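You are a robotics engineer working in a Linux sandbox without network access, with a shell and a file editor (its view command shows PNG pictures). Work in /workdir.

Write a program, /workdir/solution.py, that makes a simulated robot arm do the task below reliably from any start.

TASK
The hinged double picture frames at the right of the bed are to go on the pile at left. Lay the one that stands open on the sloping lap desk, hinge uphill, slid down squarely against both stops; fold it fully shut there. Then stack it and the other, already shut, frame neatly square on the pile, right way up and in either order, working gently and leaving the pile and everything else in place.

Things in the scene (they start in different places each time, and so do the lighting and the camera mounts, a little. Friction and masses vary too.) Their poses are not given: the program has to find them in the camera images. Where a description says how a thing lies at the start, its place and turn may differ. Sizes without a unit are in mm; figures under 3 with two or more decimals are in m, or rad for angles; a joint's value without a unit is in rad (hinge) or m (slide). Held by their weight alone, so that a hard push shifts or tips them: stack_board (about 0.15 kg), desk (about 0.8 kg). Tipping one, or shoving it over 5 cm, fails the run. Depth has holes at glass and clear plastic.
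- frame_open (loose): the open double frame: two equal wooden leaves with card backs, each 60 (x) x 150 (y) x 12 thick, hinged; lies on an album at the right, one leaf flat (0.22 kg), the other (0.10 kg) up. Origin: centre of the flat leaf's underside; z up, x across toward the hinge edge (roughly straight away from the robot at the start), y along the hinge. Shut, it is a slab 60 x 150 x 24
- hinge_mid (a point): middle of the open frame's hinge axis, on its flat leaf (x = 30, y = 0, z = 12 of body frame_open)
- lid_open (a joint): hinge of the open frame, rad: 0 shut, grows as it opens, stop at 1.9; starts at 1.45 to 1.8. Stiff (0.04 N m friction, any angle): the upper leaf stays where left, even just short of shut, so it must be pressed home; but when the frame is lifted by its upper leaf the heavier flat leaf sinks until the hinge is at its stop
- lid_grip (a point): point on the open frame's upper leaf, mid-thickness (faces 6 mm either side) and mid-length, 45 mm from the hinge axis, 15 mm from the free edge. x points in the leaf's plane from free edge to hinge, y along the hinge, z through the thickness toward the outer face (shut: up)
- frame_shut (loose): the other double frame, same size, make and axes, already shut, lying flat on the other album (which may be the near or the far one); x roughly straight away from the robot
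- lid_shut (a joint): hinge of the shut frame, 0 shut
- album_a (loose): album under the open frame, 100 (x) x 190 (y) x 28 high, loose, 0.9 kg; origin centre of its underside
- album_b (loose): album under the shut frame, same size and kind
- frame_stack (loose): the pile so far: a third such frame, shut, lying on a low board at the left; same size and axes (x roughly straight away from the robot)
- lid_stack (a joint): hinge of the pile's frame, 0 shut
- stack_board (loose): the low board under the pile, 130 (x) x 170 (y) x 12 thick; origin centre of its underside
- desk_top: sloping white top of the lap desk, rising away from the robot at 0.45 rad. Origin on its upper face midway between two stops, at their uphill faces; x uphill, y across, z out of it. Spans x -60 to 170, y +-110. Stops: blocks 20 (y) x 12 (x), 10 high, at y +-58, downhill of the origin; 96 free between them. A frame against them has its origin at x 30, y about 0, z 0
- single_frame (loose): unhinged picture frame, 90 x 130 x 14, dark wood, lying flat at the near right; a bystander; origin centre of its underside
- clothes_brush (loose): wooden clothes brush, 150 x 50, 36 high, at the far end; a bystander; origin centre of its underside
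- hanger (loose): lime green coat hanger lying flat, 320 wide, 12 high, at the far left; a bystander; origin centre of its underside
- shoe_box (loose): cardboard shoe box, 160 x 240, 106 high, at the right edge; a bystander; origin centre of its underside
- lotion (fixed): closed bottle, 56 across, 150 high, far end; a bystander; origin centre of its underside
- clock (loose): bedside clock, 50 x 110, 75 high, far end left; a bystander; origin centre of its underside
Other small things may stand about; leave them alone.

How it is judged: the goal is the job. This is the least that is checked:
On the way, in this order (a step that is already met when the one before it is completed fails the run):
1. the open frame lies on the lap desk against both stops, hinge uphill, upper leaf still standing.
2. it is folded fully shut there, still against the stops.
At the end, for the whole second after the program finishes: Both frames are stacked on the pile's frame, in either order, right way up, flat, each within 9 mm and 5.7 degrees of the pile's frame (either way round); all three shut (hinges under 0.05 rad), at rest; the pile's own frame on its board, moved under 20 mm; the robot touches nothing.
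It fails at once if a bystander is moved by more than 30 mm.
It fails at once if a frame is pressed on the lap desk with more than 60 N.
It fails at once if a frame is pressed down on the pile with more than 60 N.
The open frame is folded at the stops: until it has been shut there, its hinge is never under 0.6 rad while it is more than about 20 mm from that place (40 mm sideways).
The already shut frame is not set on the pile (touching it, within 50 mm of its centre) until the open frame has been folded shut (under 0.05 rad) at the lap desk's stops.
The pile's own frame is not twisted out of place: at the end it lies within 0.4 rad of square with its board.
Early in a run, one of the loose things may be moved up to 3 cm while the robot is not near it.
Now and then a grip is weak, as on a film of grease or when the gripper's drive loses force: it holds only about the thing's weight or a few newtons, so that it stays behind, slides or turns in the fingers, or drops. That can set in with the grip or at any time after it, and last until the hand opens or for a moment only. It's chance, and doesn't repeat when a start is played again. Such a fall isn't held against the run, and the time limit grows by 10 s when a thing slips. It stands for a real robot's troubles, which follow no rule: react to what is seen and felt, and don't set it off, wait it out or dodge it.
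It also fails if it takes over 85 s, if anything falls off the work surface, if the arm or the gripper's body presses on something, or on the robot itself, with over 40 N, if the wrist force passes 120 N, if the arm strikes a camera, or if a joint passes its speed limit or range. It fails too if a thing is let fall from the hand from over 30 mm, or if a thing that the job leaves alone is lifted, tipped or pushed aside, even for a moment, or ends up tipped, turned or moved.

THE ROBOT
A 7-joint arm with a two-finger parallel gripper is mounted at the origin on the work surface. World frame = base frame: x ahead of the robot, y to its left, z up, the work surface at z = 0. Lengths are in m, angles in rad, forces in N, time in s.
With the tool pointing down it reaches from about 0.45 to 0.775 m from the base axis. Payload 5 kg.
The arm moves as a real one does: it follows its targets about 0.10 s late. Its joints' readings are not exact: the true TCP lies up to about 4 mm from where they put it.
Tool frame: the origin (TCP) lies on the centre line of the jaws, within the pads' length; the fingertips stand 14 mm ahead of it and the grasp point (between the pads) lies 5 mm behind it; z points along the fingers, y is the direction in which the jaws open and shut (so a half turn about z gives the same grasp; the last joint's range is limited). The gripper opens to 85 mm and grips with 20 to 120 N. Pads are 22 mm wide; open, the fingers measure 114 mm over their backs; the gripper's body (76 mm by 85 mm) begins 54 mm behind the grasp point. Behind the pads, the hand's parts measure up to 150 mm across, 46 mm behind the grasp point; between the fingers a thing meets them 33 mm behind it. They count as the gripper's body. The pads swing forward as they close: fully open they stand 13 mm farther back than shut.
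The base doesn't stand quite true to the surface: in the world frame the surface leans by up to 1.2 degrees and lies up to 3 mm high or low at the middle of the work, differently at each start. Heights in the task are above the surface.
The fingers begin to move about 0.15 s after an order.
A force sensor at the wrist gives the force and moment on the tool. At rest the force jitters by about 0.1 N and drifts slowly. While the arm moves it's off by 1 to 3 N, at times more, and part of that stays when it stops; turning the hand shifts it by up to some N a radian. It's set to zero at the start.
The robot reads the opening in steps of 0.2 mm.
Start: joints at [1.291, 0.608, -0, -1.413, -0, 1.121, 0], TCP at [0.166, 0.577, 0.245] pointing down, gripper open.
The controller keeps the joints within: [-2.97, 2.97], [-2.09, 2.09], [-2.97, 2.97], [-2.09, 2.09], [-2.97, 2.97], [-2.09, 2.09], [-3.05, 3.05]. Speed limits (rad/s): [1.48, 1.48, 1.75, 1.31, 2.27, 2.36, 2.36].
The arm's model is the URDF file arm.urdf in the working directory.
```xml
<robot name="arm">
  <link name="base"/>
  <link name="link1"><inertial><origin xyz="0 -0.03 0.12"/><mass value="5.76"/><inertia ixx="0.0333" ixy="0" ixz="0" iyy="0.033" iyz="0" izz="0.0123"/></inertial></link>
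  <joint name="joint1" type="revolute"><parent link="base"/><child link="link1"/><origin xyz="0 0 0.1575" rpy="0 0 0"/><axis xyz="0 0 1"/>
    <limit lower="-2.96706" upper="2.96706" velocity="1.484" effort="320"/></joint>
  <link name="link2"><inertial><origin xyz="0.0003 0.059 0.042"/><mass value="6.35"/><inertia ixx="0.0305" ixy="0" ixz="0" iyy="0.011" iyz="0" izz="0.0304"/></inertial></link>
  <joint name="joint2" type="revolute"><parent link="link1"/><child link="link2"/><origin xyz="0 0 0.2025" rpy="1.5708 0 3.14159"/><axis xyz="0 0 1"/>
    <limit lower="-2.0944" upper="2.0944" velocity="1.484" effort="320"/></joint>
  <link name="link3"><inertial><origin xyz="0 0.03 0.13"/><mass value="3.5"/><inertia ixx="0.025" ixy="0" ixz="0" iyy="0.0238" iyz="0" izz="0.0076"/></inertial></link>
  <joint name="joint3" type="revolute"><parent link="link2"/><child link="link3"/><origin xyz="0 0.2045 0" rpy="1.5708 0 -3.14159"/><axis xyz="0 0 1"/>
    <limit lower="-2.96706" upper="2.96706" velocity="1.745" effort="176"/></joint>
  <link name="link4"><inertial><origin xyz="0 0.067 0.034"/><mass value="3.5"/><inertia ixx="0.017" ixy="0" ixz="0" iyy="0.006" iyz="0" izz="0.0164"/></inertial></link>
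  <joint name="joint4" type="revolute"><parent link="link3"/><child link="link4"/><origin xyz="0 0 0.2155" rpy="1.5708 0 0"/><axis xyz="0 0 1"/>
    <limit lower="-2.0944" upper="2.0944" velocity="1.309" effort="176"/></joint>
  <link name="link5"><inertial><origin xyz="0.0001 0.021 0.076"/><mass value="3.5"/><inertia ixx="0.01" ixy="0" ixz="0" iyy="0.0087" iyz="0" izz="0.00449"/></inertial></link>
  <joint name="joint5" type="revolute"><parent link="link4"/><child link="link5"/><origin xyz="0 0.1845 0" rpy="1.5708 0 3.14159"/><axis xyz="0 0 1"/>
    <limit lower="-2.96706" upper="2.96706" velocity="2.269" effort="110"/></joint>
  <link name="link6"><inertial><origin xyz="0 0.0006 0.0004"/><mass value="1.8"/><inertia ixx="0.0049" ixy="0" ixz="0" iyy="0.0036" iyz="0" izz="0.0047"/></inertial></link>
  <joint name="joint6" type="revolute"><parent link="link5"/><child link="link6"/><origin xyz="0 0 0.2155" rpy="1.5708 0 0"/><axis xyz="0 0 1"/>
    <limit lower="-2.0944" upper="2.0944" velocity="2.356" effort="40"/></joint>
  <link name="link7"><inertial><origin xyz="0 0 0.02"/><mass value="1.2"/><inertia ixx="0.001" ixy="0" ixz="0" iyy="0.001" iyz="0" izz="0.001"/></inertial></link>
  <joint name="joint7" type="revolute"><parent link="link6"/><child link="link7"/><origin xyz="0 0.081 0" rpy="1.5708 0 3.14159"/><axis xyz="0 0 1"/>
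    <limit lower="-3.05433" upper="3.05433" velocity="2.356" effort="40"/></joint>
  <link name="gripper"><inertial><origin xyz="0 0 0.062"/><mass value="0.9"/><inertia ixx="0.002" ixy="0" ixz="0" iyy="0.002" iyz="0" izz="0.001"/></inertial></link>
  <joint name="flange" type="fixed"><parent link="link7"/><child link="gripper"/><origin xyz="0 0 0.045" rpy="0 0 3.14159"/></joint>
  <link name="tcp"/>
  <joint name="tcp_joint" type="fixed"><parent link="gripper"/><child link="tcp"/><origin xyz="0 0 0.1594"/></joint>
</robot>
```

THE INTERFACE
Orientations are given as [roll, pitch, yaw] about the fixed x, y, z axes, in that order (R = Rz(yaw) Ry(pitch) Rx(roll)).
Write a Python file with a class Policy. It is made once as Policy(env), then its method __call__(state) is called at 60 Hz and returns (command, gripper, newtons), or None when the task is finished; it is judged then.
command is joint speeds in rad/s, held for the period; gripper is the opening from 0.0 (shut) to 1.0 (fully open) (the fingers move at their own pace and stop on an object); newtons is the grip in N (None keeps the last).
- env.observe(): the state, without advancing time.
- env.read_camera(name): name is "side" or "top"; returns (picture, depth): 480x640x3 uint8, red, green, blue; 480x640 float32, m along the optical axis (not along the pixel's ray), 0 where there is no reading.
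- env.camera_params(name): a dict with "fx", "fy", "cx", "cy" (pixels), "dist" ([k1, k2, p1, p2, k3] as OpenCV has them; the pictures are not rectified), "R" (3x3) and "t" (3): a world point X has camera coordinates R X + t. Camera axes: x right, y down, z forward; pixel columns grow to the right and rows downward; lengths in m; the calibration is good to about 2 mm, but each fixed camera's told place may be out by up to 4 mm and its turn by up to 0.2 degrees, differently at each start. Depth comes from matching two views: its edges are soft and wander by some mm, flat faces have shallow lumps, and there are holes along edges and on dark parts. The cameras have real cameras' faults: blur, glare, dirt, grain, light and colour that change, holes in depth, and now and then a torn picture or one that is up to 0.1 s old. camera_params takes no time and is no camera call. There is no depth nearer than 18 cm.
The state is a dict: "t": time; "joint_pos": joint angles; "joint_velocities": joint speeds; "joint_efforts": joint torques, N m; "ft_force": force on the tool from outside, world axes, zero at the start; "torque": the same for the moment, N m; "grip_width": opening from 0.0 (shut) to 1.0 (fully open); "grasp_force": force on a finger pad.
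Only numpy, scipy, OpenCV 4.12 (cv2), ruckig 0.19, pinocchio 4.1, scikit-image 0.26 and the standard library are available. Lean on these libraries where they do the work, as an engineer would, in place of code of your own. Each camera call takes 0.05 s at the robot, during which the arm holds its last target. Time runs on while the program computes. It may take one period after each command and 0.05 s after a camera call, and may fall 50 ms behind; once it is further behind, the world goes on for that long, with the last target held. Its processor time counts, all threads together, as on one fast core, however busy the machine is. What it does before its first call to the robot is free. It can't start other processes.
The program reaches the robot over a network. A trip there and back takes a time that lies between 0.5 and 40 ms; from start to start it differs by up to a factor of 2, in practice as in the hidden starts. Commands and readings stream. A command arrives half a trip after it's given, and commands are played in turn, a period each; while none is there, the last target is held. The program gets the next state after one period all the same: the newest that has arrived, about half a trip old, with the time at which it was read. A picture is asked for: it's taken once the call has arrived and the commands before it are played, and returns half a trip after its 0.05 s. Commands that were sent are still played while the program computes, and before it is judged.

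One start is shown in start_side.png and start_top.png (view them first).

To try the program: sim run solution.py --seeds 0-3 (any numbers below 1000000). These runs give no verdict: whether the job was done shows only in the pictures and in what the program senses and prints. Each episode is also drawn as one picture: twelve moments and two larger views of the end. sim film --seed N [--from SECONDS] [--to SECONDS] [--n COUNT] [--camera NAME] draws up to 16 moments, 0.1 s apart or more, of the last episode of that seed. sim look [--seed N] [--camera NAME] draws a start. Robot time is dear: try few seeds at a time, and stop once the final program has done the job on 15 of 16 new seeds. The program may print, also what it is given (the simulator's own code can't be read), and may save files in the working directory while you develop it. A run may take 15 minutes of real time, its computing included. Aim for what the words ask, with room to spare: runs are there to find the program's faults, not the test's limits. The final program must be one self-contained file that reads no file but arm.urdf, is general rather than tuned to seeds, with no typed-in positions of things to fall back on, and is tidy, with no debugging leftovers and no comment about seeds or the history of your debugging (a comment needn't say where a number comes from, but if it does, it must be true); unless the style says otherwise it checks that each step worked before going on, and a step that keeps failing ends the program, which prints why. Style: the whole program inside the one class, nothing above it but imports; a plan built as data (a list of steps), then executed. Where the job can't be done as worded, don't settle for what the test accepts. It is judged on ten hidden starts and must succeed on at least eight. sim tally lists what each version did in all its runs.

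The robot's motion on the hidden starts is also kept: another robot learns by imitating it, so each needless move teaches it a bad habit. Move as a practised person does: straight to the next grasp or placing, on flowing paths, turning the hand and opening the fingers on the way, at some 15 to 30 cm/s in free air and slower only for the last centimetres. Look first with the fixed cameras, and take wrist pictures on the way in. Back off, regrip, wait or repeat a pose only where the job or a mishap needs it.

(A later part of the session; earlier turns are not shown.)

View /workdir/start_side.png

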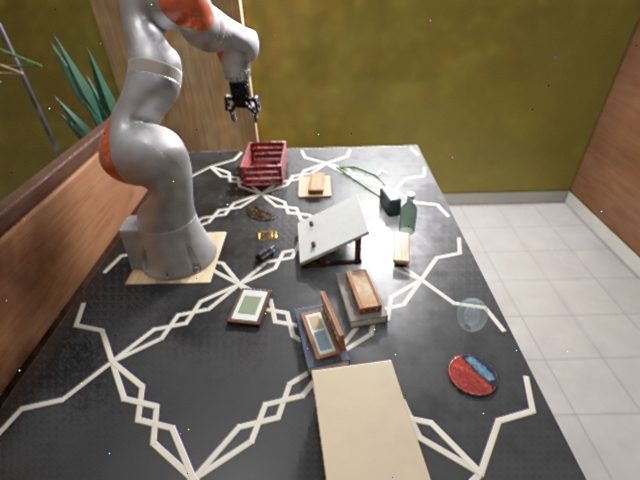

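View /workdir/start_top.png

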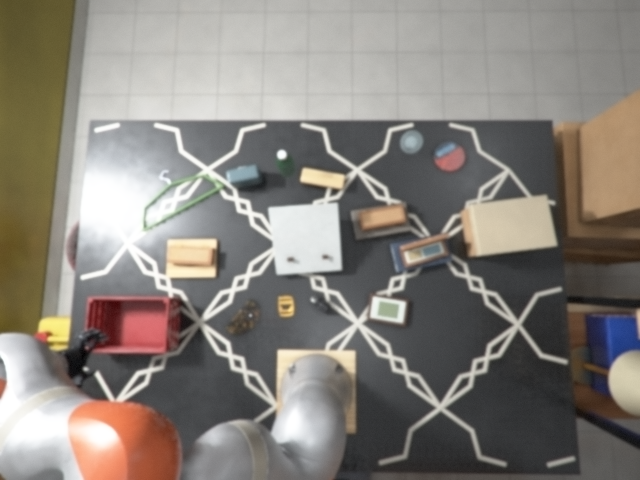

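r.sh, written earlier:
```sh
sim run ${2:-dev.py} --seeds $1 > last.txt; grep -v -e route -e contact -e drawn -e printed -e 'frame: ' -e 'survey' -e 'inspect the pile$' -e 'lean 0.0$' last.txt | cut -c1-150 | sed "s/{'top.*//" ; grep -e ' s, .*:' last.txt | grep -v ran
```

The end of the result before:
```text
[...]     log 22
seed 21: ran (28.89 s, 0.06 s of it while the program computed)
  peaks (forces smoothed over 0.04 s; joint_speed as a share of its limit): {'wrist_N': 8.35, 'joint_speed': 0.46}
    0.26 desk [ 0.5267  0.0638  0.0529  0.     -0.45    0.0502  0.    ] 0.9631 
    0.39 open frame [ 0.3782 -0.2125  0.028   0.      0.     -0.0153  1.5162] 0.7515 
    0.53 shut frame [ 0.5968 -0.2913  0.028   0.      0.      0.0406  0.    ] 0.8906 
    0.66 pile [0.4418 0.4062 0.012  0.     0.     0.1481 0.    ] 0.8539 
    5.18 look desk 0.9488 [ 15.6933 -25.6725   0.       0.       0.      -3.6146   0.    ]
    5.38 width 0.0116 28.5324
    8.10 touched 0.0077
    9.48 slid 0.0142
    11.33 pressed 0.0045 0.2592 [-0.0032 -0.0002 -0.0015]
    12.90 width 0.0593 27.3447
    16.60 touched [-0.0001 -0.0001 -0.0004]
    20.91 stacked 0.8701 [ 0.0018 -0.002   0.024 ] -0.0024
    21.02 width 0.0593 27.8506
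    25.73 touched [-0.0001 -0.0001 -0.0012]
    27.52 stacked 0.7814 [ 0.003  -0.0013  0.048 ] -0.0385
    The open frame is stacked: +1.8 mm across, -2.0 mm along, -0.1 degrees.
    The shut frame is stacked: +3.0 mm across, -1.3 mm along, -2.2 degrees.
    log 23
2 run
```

```bash
cd /workdir && echo '{3:(1.6,0.8,.02)}' > inject.txt && bash r.sh 22-22 && cp last.txt l22.txt; echo '{1:(0.7,0.8,.02)}' > inject.txt && bash r.sh 23-23;  cp last.txt l23.txt; echo '{2:(0.9,0.8,.02)}' > inject.txt && bash r.sh 24-24; cp last.txt l24.txt; echo '{}' > inject.txt
```

```text
seed 22: ran (48.14 s, 0.42 s of it while the program computed)
  peaks (forces smoothed over 0.04 s; joint_speed as a share of its limit): {'wrist_N': 59.61, 'joint_speed': 0.68}
    0.26 desk [ 0.4796  0.1699  0.0519  0.     -0.45   -0.0776  0.    ] 0.9509 
    0.39 open frame [ 0.5652 -0.3549  0.028   0.      0.     -0.0443  1.5091] 0.6799 
    0.53 shut frame [ 0.3755 -0.388   0.028   0.      0.     -0.1264  0.    ] 0.9093 
    0.66 pile [0.5363 0.4005 0.012  0.     0.     0.0063 0.    ] 0.8769 
    5.77 look desk 0.9373 [ 19.0495  -5.3772   0.       0.       0.     -14.511    0.    ]
    5.95 width 0.0116 29.5205
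    9.48 touched 0.0057
    10.27 slid 0.008
    12.73 pressed -0.0 0.2592 [ 0.0029 -0.0003  0.0014]
    14.31 width 0.0593 26.1057
    17.88 touched [-0.0001 -0.0001 -0.003 ]
    22.53 stacked 0.814 [-0.0039 -0.0034  0.024 ] 0.0003
    22.63 width 0.0593 25.1364
    24.23 INJECT [ 0.4374 -0.0888  0.1309]
    28.44 flat 0.8301 [ 0.4055 -0.0004  0.      0.      0.      0.5866  0.    ]
    28.62 tilted 0.8418 [ 0.4061 -0.0014 -0.0031 -0.0035 -0.1766  0.5942  0.    ]
    28.72 refined [ 0.4033 -0.0002  0.      0.      0.      0.605   0.    ]
    33.77 lean -0.06
    38.20 flat 0.7705 [0.4187 0.0076 0.     0.     0.     0.6001 0.    ]
    38.42 tilted 0.8415 [ 0.419   0.0082 -0.0026  0.0272 -0.1658  0.5655  0.    ]
    38.52 refined [0.4164 0.0088 0.     0.     0.     0.5991 0.    ]
    41.23 stacked 0.7351 [-0.0049 -0.0034  0.024 ] 0.0201
    41.33 width 0.0593 25.8435
    44.89 touched [-0.0001 -0.0001  0.0002]
    46.73 stacked 0.807 [-0.     -0.0055  0.048 ] -0.0126
    The open frame is stacked: -4.9 mm across, -3.4 mm along, +1.2 degrees.
    The shut frame is stacked: -0.0 mm across, -5.5 mm along, -0.7 degrees.
    log 24
1 run
    25.4 s, shut frame: set on the pile: the frame slipped from the fingers
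    35.5 s, shut frame: take by the sides: the hand met something on its way
seed 23: ran (59.24 s, 0.72 s of it while the program computed)
  peaks (forces smoothed over 0.04 s; joint_speed as a share of its limit): {'wrist_N': 12.09, 'joint_speed': 0.7}
    0.32 desk [ 0.453   0.1343  0.055   0.     -0.45    0.0498  0.    ] 0.9716 
    0.45 open frame [ 0.4604 -0.3737  0.028   0.      0.     -0.3171  1.6894] 0.8378 
    0.58 shut frame [ 0.6386 -0.24    0.028   0.      0.      0.0665  0.    ] 0.8848 
    0.72 pile [ 0.5778  0.3626  0.012   0.      0.     -0.0351  0.    ] 0.8315 
    4.78 look open frame 0.9025 [ 0.622  -0.7419  0.      0.      0.     -6.9974 -1.2861]
    5.83 look desk 0.9418 [ 10.7843 -21.0478   0.       0.       0.      -4.1913   0.    ]
    6.01 width 0.0116 24.8386
    6.71 INJECT [ 0.4984 -0.3585  0.139 ]
    10.32 flat 0.5385 [ 0.4968 -0.2685  0.      0.      0.      0.0728  1.8749]
    10.57 tilted 0.8525 [ 0.4997 -0.2699  0.0207 -0.284   0.0514  0.1389  1.8826]
    10.68 refined [ 0.4992 -0.268   0.0207 -0.284   0.0514  0.1247  2.0113]
    14.90 width 0.0116 28.5416
    18.20 touched 0.003
    19.40 slid 0.0123
    21.43 pressed 0.0034 0.2992 [-0.0004  0.     -0.0002]
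    21.43 lean 0.36
    23.38 width 0.0591 27.1809
    25.82 touched [-0.0001 -0.0001  0.0163]
    30.99 flat 0.6485 [0.5775 0.3631 0.036  0.     0.     0.0295 0.    ]
    31.18 tilted 0.6604 [0.5766 0.3626 0.0336 0.0016 0.0681 0.0088 0.    ]
    31.28 refined [ 0.5778  0.3627  0.036   0.      0.     -0.0043  0.    ]
    39.02 stacked 0.922 [ 0.0075 -0.001   0.024 ] 0.0229
    41.10 flat 0.5906 [ 0.5857  0.3638  0.036   0.      0.     -0.049   0.    ]
    41.33 tilted 0.598 [ 0.5853  0.3625  0.0336  0.0144  0.0652 -0.0364  0.    ]
    41.42 refined [ 0.5858  0.3628  0.036   0.      0.     -0.0385  0.    ]
    45.44 width 0.0593 27.9428
    47.48 touched [-0.0001 -0.      0.0002]
    51.49 stacked 0.8294 [-0.0024 -0.0012  0.024 ] -0.0081
    51.59 width 0.0593 27.9395
    55.99 touched [-0.0001 -0.     -0.0005]
    57.84 stacked 0.8485 [-0.0024  0.0061  0.048 ] -0.05
    The open frame is stacked: -2.4 mm across, -1.2 mm along, -0.5 degrees.
    The shut frame is stacked: -2.4 mm across, +6.1 mm along, -2.9 degrees.
    log 25
1 run
    7.9 s, open frame: lay against the stops: the frame slipped from the fingers
    25.8 s, open frame: set on the pile: the frame met the pile too early
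    39.0 s, shut frame: take by the sides: the open frame lies askew on the pile
seed 24: ran (47.25 s, 0.89 s of it while the program computed)
  peaks (forces smoothed over 0.04 s; joint_speed as a share of its limit): {'wrist_N': 80.49, 'joint_speed': 0.7}
    0.33 desk [ 0.4722  0.0551  0.055   0.     -0.45   -0.0152  0.    ] 0.9573 
    0.46 open frame [ 0.5079 -0.1808  0.028   0.      0.      0.54    1.6362] 0.7625 
    0.59 shut frame [ 0.3148 -0.3426  0.028   0.      0.     -0.3809  0.    ] 0.9061 
    0.72 pile [ 0.4594  0.2927  0.012   0.      0.     -0.2484  0.    ] 0.9422 
    5.22 look desk 0.579 [ -9.245  -27.036    0.       0.       0.       3.3876   0.    ]
    5.38 width 0.0116 27.8173
    8.26 touched 0.0053
    9.44 slid 0.0121
    11.43 pressed 0.004 0.3792 [-0.0007 -0.     -0.0003]
    11.43 lean 0.56
    13.63 width 0.0591 28.6936
    14.53 INJECT [0.4791 0.0752 0.1626]
    19.38 flat 0.7321 [0.3644 0.1805 0.     0.     0.     1.4477 0.    ]
    19.61 tilted 0.7416 [ 0.3657  0.1804 -0.0009  0.0045  0.0233  1.4368  0.    ]
    19.71 refined [0.372  0.1807 0.     0.     0.     1.3764 0.    ]
    23.66 lean -0.04
    26.61 width 0.0811 35.7825
    29.27 flat 0.7795 [0.3692 0.1913 0.     0.     0.     1.4541 0.    ]
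    29.54 tilted 0.8191 [ 0.3701  0.1913 -0.0019 -0.0399 -0.0482  1.4131  0.    ]
    29.64 refined [0.3721 0.1914 0.     0.     0.     1.3728 0.    ]
    29.64 lean -0.02
    33.06 width 0.0821 37.2613
    35.68 flat 0.7786 [0.3682 0.1928 0.     0.     0.     1.418  0.    ]
    35.88 tilted 0.791 [ 0.3685  0.1919 -0.0013 -0.0105 -0.0905  1.4002  0.    ]
    35.98 refined [0.3766 0.1914 0.     0.     0.     1.3732 0.    ]
    39.47 width 0.083 39.3693
    42.09 flat 0.8005 [0.3678 0.1923 0.     0.     0.     1.4391 0.    ]
    42.30 tilted 0.801 [ 0.3683  0.1916 -0.0015 -0.0111 -0.0237  1.4332  0.    ]
    42.40 refined [0.3759 0.1911 0.     0.     0.     1.3745 0.    ]
    45.88 width 0.0829 39.3084
    log 26
1 run
    15.7 s, open frame: set on the pile: the frame slipped from the fingers
    26.6 s, open frame: take by the sides: the fingers closed to 81 mm, not 60
    33.1 s, open frame: take by the sides: the fingers closed to 82 mm, not 60
    39.5 s, open frame: take by the sides: the fingers closed to 83 mm, not 60
    45.9 s, open frame: take by the sides: the fingers closed to 83 mm, not 60
```

```bash
cd /workdir && sim film --seed 23 --from 22.5 --to 28 --n 12 --camera side; sim film --seed 24 --from 14 --to 28 --n 12;  sim film --seed 22 --from 24 --to 42 --n 12; python - <<'E'
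import pickle,numpy as np,glob
for k in range(27):
    L=pickle.load(open('logs/%d.pkl'%k,'rb'))['log']
    t=np.array([l['t'] for l in L]);f=np.array([l['grasp_force'] for l in L]);o=np.array([l['opening'] for l in L]);w=np.array([l['grip_width'] for l in L])*85
    c=(o==0);e=np.flatnonzero(np.diff(np.r_[0,c,0]))
    out=[]
    for a,b in e.reshape(-1,2):
        m=np.arange(a,b);m=m[t[m]>t[a]+1.0]
        if len(m)>5: out.append('%.1f:%.0f-%.0f w%.1f-%.1f'%(t[a],f[m].min(),f[m].max(),w[m].min(),w[m].max()))
    print(k,' | '.join(out))
E
```

```text
picture: /workdir/pics/part_7_23.png
picture: /workdir/pics/part_8_24.png
picture: /workdir/pics/part_9_22.png
0 5.2:44-54 w11.5-11.5
1 5.1:27-28 w11.6-11.6
2 5.2:27-27 w11.6-11.6 | 13.9:29-30 w59.1-59.1 | 22.3:28-29 w59.3-59.3
3 5.5:25-26 w11.6-11.6 | 14.6:28-30 w59.3-59.3 | 22.1:28-29 w59.3-59.3
4 5.5:25-26 w11.6-11.6 | 14.4:28-30 w59.3-59.3 | 21.6:28-29 w59.3-59.3
5 5.6:29-30 w11.6-11.6 | 13.4:28-29 w59.1-59.1 | 20.5:28-29 w59.3-59.3
6 5.5:29-29 w11.6-11.6 | 14.7:27-29 w59.1-59.1 | 23.2:28-29 w59.3-59.3
7 5.5:25-25 w11.6-11.6 | 15.1:27-31 w59.1-59.1 | 23.0:30-33 w59.1-59.1
8 4.9:25-25 w11.6-11.6 | 13.1:28-29 w59.1-59.1 | 21.1:28-30 w59.3-59.3
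9 5.0:25-26 w11.6-11.6 | 13.4:28-30 w59.1-59.1 | 21.2:28-29 w59.1-59.1
10 5.4:29-29 w11.6-11.6 | 13.8:29-31 w59.1-59.1 | 21.5:30-31 w59.0-59.0
11 5.2:25-25 w11.6-11.6 | 13.7:28-30 w59.1-59.1 | 27.3:27-28 w60.4-60.4 | 34.3:28-29 w59.1-59.1
12 5.4:29-30 w11.6-11.6 | 14.2:28-29 w59.1-59.1 | 21.5:28-29 w59.3-59.3
13 5.0:30-31 w11.6-11.6 | 12.8:28-29 w59.1-59.1 | 20.3:28-29 w59.1-59.1
14 5.1:0-26 w0.0-15.6
15 5.7:0-25 w0.0-15.6
16 5.5:0-30 w0.0-15.6 | 13.8:28-29 w11.6-11.6 | 22.1:0-28 w17.8-63.2 | 27.3:0-14 w0.0-0.0
17 5.6:0-27 w0.0-15.6 | 10.0:0-3 w0.0-0.0 | 18.8:29-29 w11.6-11.6 | 27.9:0-28 w16.4-63.1 | 33.4:0-14 w0.0-0.0
Traceback (most recent call last):
  File "<stdin>", line 3, in <module>
_pickle.UnpicklingError: pickle data was truncated
```

View /workdir/pics/part_7_23.png

View /workdir/pics/part_8_24.png

View /workdir/pics/part_9_22.png

```bash
cd /workdir && python - <<'E'
import pickle,numpy as np,glob
L=pickle.load(open('logs/25.pkl','rb'))['log']
for l in L[::6]:
    if 22.6<l['t']<29: print('%.2f'%l['t'],'%.1f'%(l['grip_width']*85),'%.1f'%l['grasp_force'],np.round(l['ft_force'],1),np.round(l['torque'],2))
E
```

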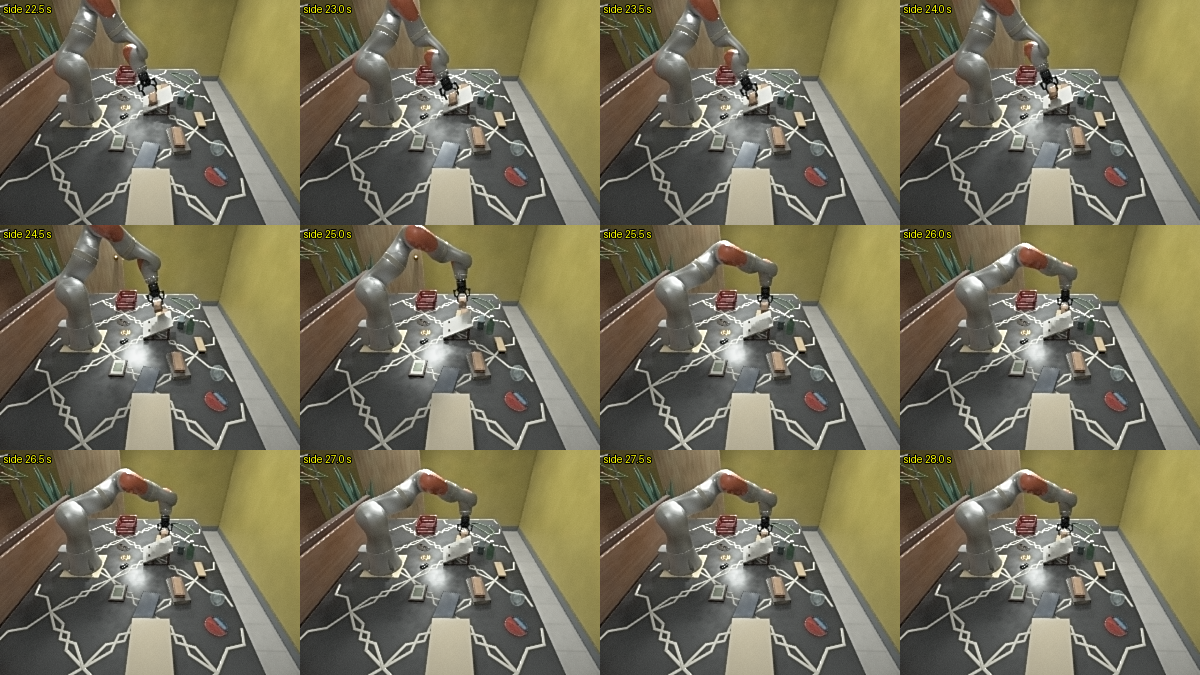

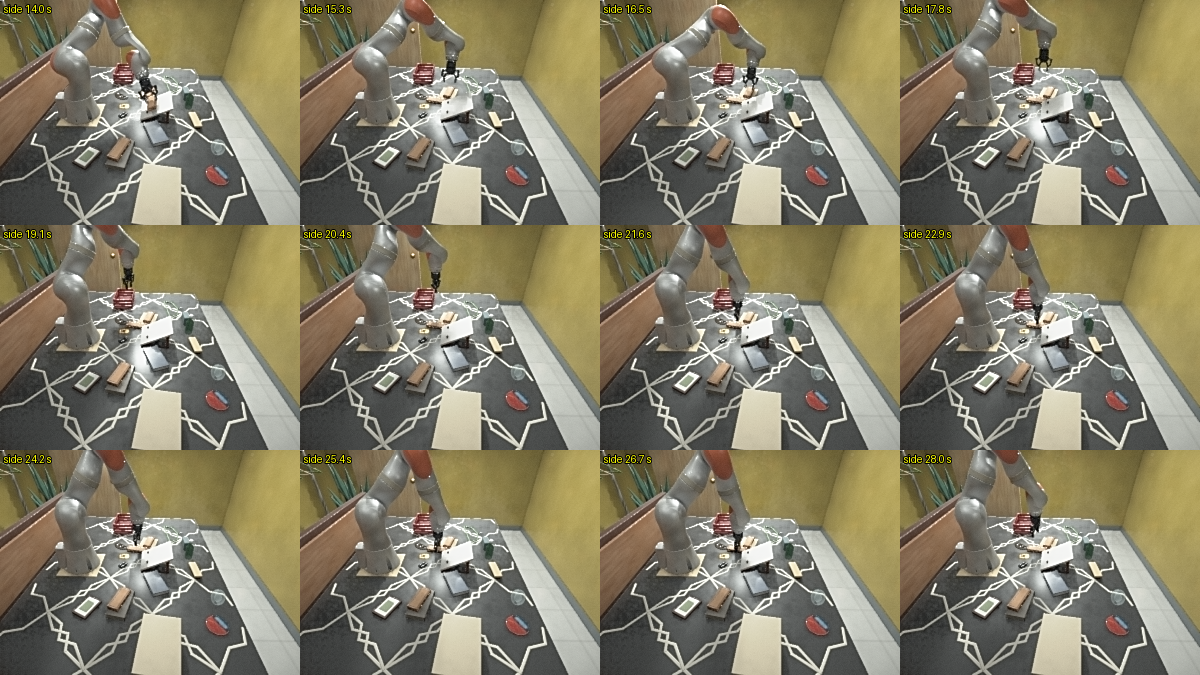

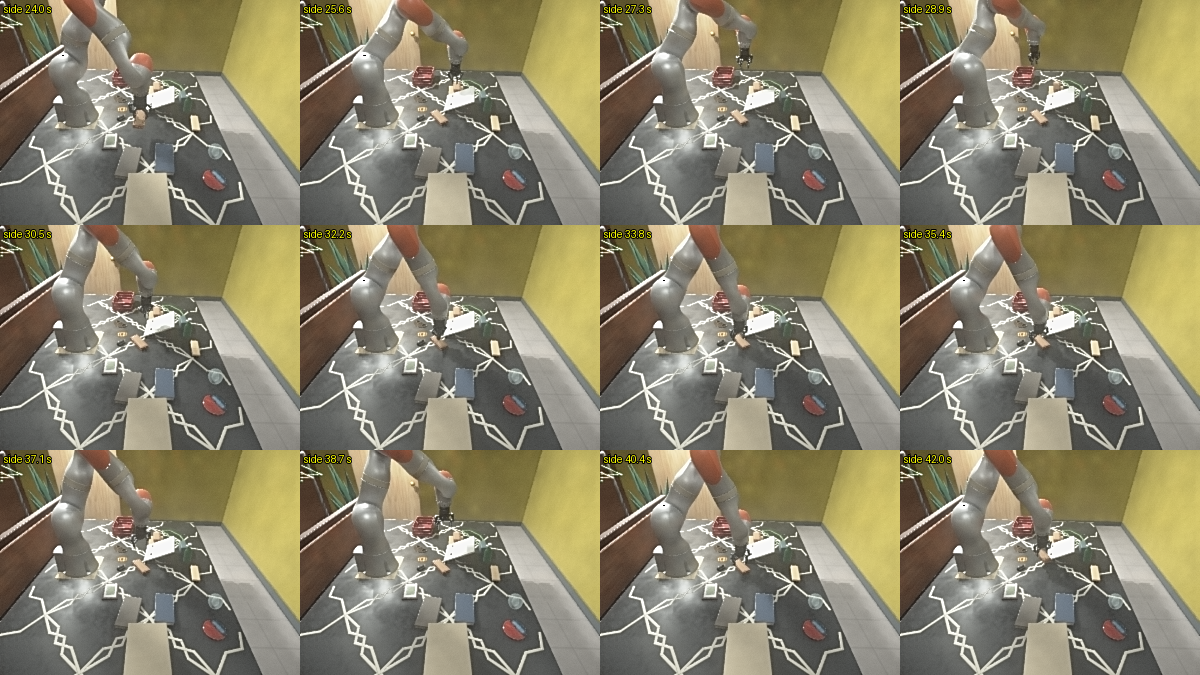

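```text
22.63 84.9 0.0 [-0.6  1.1 -0.1] [0.39 0.48 0.01]
22.73 84.9 0.0 [-0.   0.2  0.2] [ 0.38  0.48 -0.01]
22.83 84.9 0.0 [-0.4 -0.3 -0.2] [ 0.38  0.48 -0.  ]
22.93 84.9 0.0 [ 0.4  0.1 -0.9] [ 0.38  0.48 -0.01]
23.18 78.5 0.0 [0.  0.2 0.1] [ 0.38  0.47 -0.01]
23.27 64.8 0.0 [0.  0.1 0.1] [ 0.37  0.48 -0.01]
23.38 59.1 27.2 [-3.6  0.7  6.2] [ 0.05  0.42 -0.2 ]
23.48 59.1 26.8 [-2.4  0.3  3.2] [ 0.17  0.47 -0.16]
23.57 59.1 27.6 [-0.1  0.2 -4.6] [ 0.66  0.83 -0.01]
23.68 59.1 27.6 [-0.2  0.5 -4.9] [ 0.66  0.83 -0.01]
23.77 59.1 27.6 [ 0.5  0.1 -3.8] [0.62 0.78 0.  ]
23.88 59.1 27.6 [-0.1 -1.1 -4.2] [ 0.62  0.81 -0.02]
23.98 59.1 27.6 [-1.4 -2.1 -4. ] [ 0.54  0.82 -0.06]
24.07 59.1 27.6 [-1.4 -2.5 -1.5] [ 0.5   0.81 -0.08]
24.18 59.1 27.6 [ 0.6 -2.2 -2. ] [ 0.5   0.75 -0.08]
24.27 59.1 27.6 [ 0.1 -0.2 -1.9] [ 0.58  0.63 -0.01]
24.38 59.1 27.6 [ 0.   0.4 -2.5] [ 0.63  0.56 -0.  ]
24.48 59.1 27.6 [ 0.2 -0.2 -2.8] [0.64 0.49 0.01]
24.57 59.1 27.6 [ 0.8 -0.7 -2.8] [ 0.63  0.44 -0.01]
24.68 59.1 27.6 [ 0.9 -0.2 -3.6] [0.65 0.38 0.  ]
24.77 59.1 27.6 [ 0.7 -0.1 -2.5] [0.65 0.31 0.  ]
24.88 59.1 27.6 [ 0.5 -1.  -4.2] [0.65 0.25 0.01]
24.98 59.1 27.6 [ 0.7 -0.8 -2.3] [0.67 0.19 0.  ]
25.07 59.1 27.6 [ 0.1  0.3 -2. ] [0.66 0.13 0.01]
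25.18 59.1 27.6 [-0.3  0.3 -2.7] [0.64 0.08 0.  ]
25.27 59.1 27.6 [ 1.4  0.5 -2.3] [0.68 0.01 0.01]
25.38 59.1 27.6 [ 0.5  2.2 -3.7] [ 0.73 -0.04  0.02]
25.48 59.1 27.6 [ 0.1  0.8 -4.4] [ 0.75 -0.05  0.01]
25.57 59.1 27.7 [-0.2  0.1 -5.9] [ 0.71 -0.03  0.01]
25.68 59.1 27.7 [-0.   0.2 -4.4] [ 0.68 -0.02  0.01]
25.77 59.1 27.7 [-0.8  0.2 -4.2] [ 0.67 -0.02 -0.  ]
25.88 59.1 28.3 [-0.4  1.   0.8] [ 0.54 -0.05  0.01]
25.98 59.1 28.3 [-0.2  0.1 -4. ] [ 0.65 -0.02  0.  ]
26.07 59.1 28.3 [-0.3 -0.1 -3.5] [ 0.66 -0.02  0.  ]
26.18 59.1 28.3 [-0.3 -0.1 -3.5] [ 0.65 -0.03  0.02]
26.27 59.1 28.3 [-0.1 -0.  -3.3] [ 0.65 -0.02  0.  ]
26.38 59.1 28.3 [ 0.   0.1 -3.5] [ 0.66 -0.02  0.  ]
26.48 59.1 28.3 [-0.2 -0.2 -3.3] [ 0.65 -0.02  0.01]
26.57 59.1 28.3 [-0.1 -0.1 -3.5] [ 0.66 -0.02  0.  ]
26.68 59.1 28.3 [ 0.1 -0.1 -3.5] [ 0.65 -0.02 -0.01]
26.77 59.1 28.3 [-0.1  0.  -3.4] [ 0.66 -0.03  0.01]
26.88 59.1 28.3 [-0.2  0.2 -3.6] [ 0.65 -0.02  0.  ]
26.98 59.1 28.3 [ 0.   0.5 -3.6] [ 0.65 -0.03  0.01]
27.07 59.1 28.3 [-0.1  0.3 -3.4] [ 0.65 -0.02 -0.  ]
27.18 59.1 28.3 [-0.2  0.  -3. ] [ 0.65 -0.01  0.  ]
27.27 59.1 28.3 [-0.2  0.4 -3.5] [ 0.65 -0.02  0.01]
27.38 59.1 28.3 [-0.1  0.1 -3.2] [ 0.59 -0.04  0.01]
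27.48 59.1 29.6 [-2.8 -0.5  8.8] [-0.4   0.27 -0.18]
27.57 59.1 28.8 [-0.9  0.8  1.8] [ 0.34 -0.01 -0.04]
27.68 59.1 28.9 [-1.2  0.4  2.7] [ 0.25  0.06 -0.06]
27.77 62.6 0.0 [0.  0.1 0.1] [ 0.41 -0.02  0.  ]
27.88 76.3 0.0 [-0.1 -0.  -0.1] [ 0.4 -0.   0. ]
27.98 79.1 0.0 [-0.1 -0.  -0.1] [ 0.39 -0.01  0.  ]
28.07 79.1 0.0 [-0.  -0.1 -0.3] [ 0.4  -0.02  0.  ]
28.18 79.1 0.0 [ 0.   0.4 -1.7] [ 0.42 -0.02  0.01]
28.27 79.1 0.0 [-0.1  0.7 -1. ] [ 0.41 -0.02  0.  ]
28.38 79.1 0.0 [-0.2 -0.2 -0.1] [ 0.39 -0.01  0.01]
28.48 79.1 0.0 [-0.3 -1.   0.3] [ 0.4  -0.01  0.01]
28.57 79.1 0.0 [-0.2 -0.9 -0.8] [ 0.39 -0.02  0.  ]
28.68 79.1 0.0 [ 0.5 -0.8 -1.2] [ 0.39 -0.02  0.01]
28.77 79.1 0.0 [-0.4 -0.3 -0.9] [ 0.4  -0.02  0.  ]
28.88 79.1 0.0 [ 0.3 -0.2 -0.5] [ 0.41 -0.04  0.02]
28.98 79.1 0.0 [1.7 0.5 0.3] [ 0.36 -0.06  0.02]
```

```bash
cd /workdir && cat lg.py | head -50; cat zoom.py | head -40; python - <<'E'
import pickle,numpy as np,cv2
rows=[]
for k,c in ((24,(0.41,0,0.01)),(26,(0.38,0.19,.01))):
    D=pickle.load(open('logs/%d.pkl'%k,'rb'))
    print([ (round(p[0],1),[v[0] for v in p[1]]) for p in D['pics']])
    ims=[]
    for p in D['pics']:
        if (k==24 and (28<p[0]<29 or 37<p[0]<39)) or (k==26 and (18.5<p[0]<20 or 28<p[0]<30)):
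            for n,col,dep in p[1]:
                P=D['cams'][n];X=np.array(P['R'])@c+P['t'];u=int(P['fx']*X[0]/X[2]+P['cx']);v=int(P['fy']*X[1]/X[2]+P['cy'])
                ims.append(cv2.resize(col[v-50:v+50,u-50:u+50,::-1],None,fx=4,fy=4,interpolation=cv2.INTER_CUBIC))
    while len(ims)<4: ims.append(ims[0]*0)
    rows.append(np.hstack(ims[:4]))
cv2.imwrite('t.png',np.vstack(rows))
L=pickle.load(open('logs/24.pkl','rb'))['log']
for l in L[::6]:
    if 31.6<l['t']<36.2: print('%.2f'%l['t'],'%.1f'%(l['grip_width']*85),'%.1f'%l['grasp_force'],np.round(l['ft_force'],1),np.round(l['torque'],2))
E
```

View /workdir/t.png

```text
import pickle,sys,numpy as np
from solution import Policy
np.set_printoptions(precision=2,suppress=True,linewidth=220,floatmode='fixed')
class Env:
    def __init__(s,d): s.d=d
    def camera_params(s,n): return s.d['cams'][n]
def load(k):
    d=pickle.load(open(f'logs/{k}.pkl','rb'));p=Policy(Env(d));p.base=d['base'];return d,p
if __name__=='__main__':
  d,p=load(sys.argv[1]);a,b=map(float,sys.argv[2:4]);n=int(sys.argv[4]) if len(sys.argv)>4 else 1
  for l in [l for l in d['log'] if a<=l['t']<=b][::n]:
    h=p.hand(l['joint_pos']).copy();g=p.hand(l['target'])
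    print('%.3f'%l['t'],h[:3,3]*1e3,'lead',(g-h)[:3,3]*1e3,'F',l['ft_force'],'M',l['torque']*10,'w %.1f %.0f gf %.0f cpu %.0f'%(l['grip_width']*85,l['opening']*1e3,l['grasp_force'],l['cpu']*1e3))
import sys,numpy as np,cv2
from lg import *
d,p=load(sys.argv[1]);pile=[a[1] for t,a in d['notes'] if a[0]=='pile'][-1];T=[]
for t,vs,_,_ in d['pics']:
    if len(vs)<2: continue
    r=[]
    for n,c,dep in vs:
        u,v,_=p.project(p.cameras[n],pile[None,:3]+[0,0,.02]);u,v=int(u[0]),int(v[0]);h=40 if n=='top' else 30
        r.append(cv2.resize(c[v-h:v+h,u-h:u+h,::-1],(320,320),interpolation=cv2.INTER_CUBIC))
    im=np.hstack(r).copy();cv2.putText(im,'%.1f'%t,(5,20),0,.7,(0,255,255),2);T.append(im)
while len(T)%3:T.append(T[0]*0)
cv2.imwrite('s.png',np.vstack([np.hstack(T[i:i+3]) for i in range(0,len(T),3)]))
[(0.0, ['top', 'side']), (4.5, ['side']), (5.5, ['top', 'side']), (8.5, ['side']), (13.9, ['top', 'side']), (17.9, ['top', 'side']), (22.3, ['top', 'side']), (28.2, ['top', 'side']), (37.9, ['top', 'side']), (41.0, ['top', 'side']), (46.5, ['top', 'side'])]
[(0.0, ['top', 'side']), (3.9, ['side']), (4.9, ['top', 'side']), (7.2, ['side']), (13.3, ['top', 'side']), (19.1, ['top', 'side']), (29.0, ['top', 'side']), (35.4, ['top', 'side']), (41.8, ['top', 'side'])]
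31.68 0.0 0.0 [-0.1 -0.1 -0.3] [ 0.   -0.04  0.01]
31.78 0.0 0.0 [-0.1 -0.2  0.2] [-0.   -0.04  0.01]
31.88 0.0 0.0 [-0.  -0.3  0.2] [-0.   -0.03  0.01]
31.98 0.0 0.0 [ 0.2 -0.5 -0.1] [-0.   -0.04  0.01]
32.08 0.0 0.0 [ 0.  -0.2  0.1] [ 0.   -0.03  0.02]
32.18 0.0 0.0 [ 0.  -0.3  0.4] [ 0.   -0.04  0.  ]
32.28 0.0 0.0 [-0.2 -0.4  0. ] [ 0.   -0.04  0.01]
32.38 0.0 0.0 [ 0.2 -0.5  0.2] [-0.01 -0.05  0.02]
32.48 0.0 0.0 [-0.2 -0.5  0.3] [ 0.   -0.04  0.01]
32.58 0.0 0.0 [-0.  -0.6  0.3] [-0.01 -0.03  0.01]
32.68 0.0 0.0 [ 0.  -0.5  0.3] [-0.   -0.03  0.01]
32.78 0.0 0.0 [-0.3 -0.2  0.5] [-0.   -0.03  0.01]
32.88 0.0 0.0 [-0.1 -0.3 -0. ] [ 0.   -0.04  0.01]
32.98 0.0 0.0 [-0.1 -0.2  0.3] [-0.01 -0.04  0.01]
33.08 -0.0 10.6 [-2.6 -0.4 20.2] [-0.03  0.7   0.  ]
33.18 -0.0 0.8 [-0.4 -0.2  1.9] [0.02 0.04 0.01]
33.28 -0.0 2.3 [-0.5 -0.2  4.9] [0.02 0.06 0.01]
33.38 3.5 6.5 [-4.2 -3.1 13.5] [-0.62  0.87  0.02]
33.48 18.1 9.2 [-5.9 -4.1 18.9] [-0.72  1.1   0.04]
33.58 33.2 0.0 [ 0.2 -0.2  0. ] [ 0.   -0.05  0.01]
33.68 48.0 0.0 [-0.1 -0.3  0.5] [ 0.   -0.03  0.02]
33.78 62.6 0.0 [-0.  -0.4  0.2] [-0.   -0.03  0.01]
33.88 76.4 0.0 [ 0.1 -0.3 -0.1] [-0.01 -0.04  0.01]
33.98 84.9 0.0 [-0.2 -0.2 -1. ] [ 0.01 -0.04  0.01]
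34.08 84.9 0.0 [0.6 0.3 0.2] [ 0.   -0.04  0.01]
34.18 84.9 0.0 [ 0.4 -0.1 -0.2] [ 0.01 -0.04  0.  ]
34.28 84.9 0.0 [ 0.4  0.6 -0.3] [ 0.   -0.04  0.01]
34.38 84.9 0.0 [-0.  -0.5  1.4] [-0.01 -0.04  0.01]
34.48 84.9 0.0 [ 0.1 -0.1  2. ] [-0.02 -0.04  0.  ]
34.58 84.9 0.0 [0.4 0.6 1.9] [-0.05 -0.03  0.01]
34.68 84.9 0.0 [ 0.1  0.2 -0.2] [-0.05 -0.03  0.01]
34.78 84.9 0.0 [-0.9 -0.7 -2. ] [-0.06 -0.04  0.01]
34.88 84.9 0.0 [-0.1 -0.4 -0.2] [-0.06 -0.04  0.01]
34.98 84.9 0.0 [-0.3  0.   0.2] [-0.06 -0.03  0.  ]
35.08 84.9 0.0 [ 0.3 -0.3  0.1] [-0.06 -0.04  0.  ]
35.18 84.9 0.0 [ 0.  -0.5 -0.1] [-0.05 -0.04  0.01]
35.28 84.9 0.0 [ 0.7 -0.1  0. ] [-0.05 -0.03 -0.  ]
35.38 84.9 0.0 [ 0.3 -0.2 -0.3] [-0.05 -0.03  0.01]
35.48 85.1 34.8 [-2.3  6.5 69.4] [ 3.66 -1.67  0.27]
35.58 85.1 13.8 [-3.3  2.  28.7] [ 1.27 -0.22  0.18]
35.68 85.1 9.9 [-3.  0. 20.] [ 0.64 -0.02  0.12]
35.78 85.1 9.7 [-2.8 -0.  19.6] [ 0.61 -0.04  0.1 ]
35.88 85.1 9.7 [-2.8  0.  19.6] [ 0.61 -0.05  0.11]
35.98 85.1 9.7 [-2.9 -0.  19.7] [ 0.6  -0.05  0.1 ]
36.08 85.1 9.7 [-2.9 -0.1 19.6] [ 0.61 -0.05  0.11]
36.18 85.1 9.6 [-2.9  0.  19.6] [ 0.61 -0.04  0.12]
```

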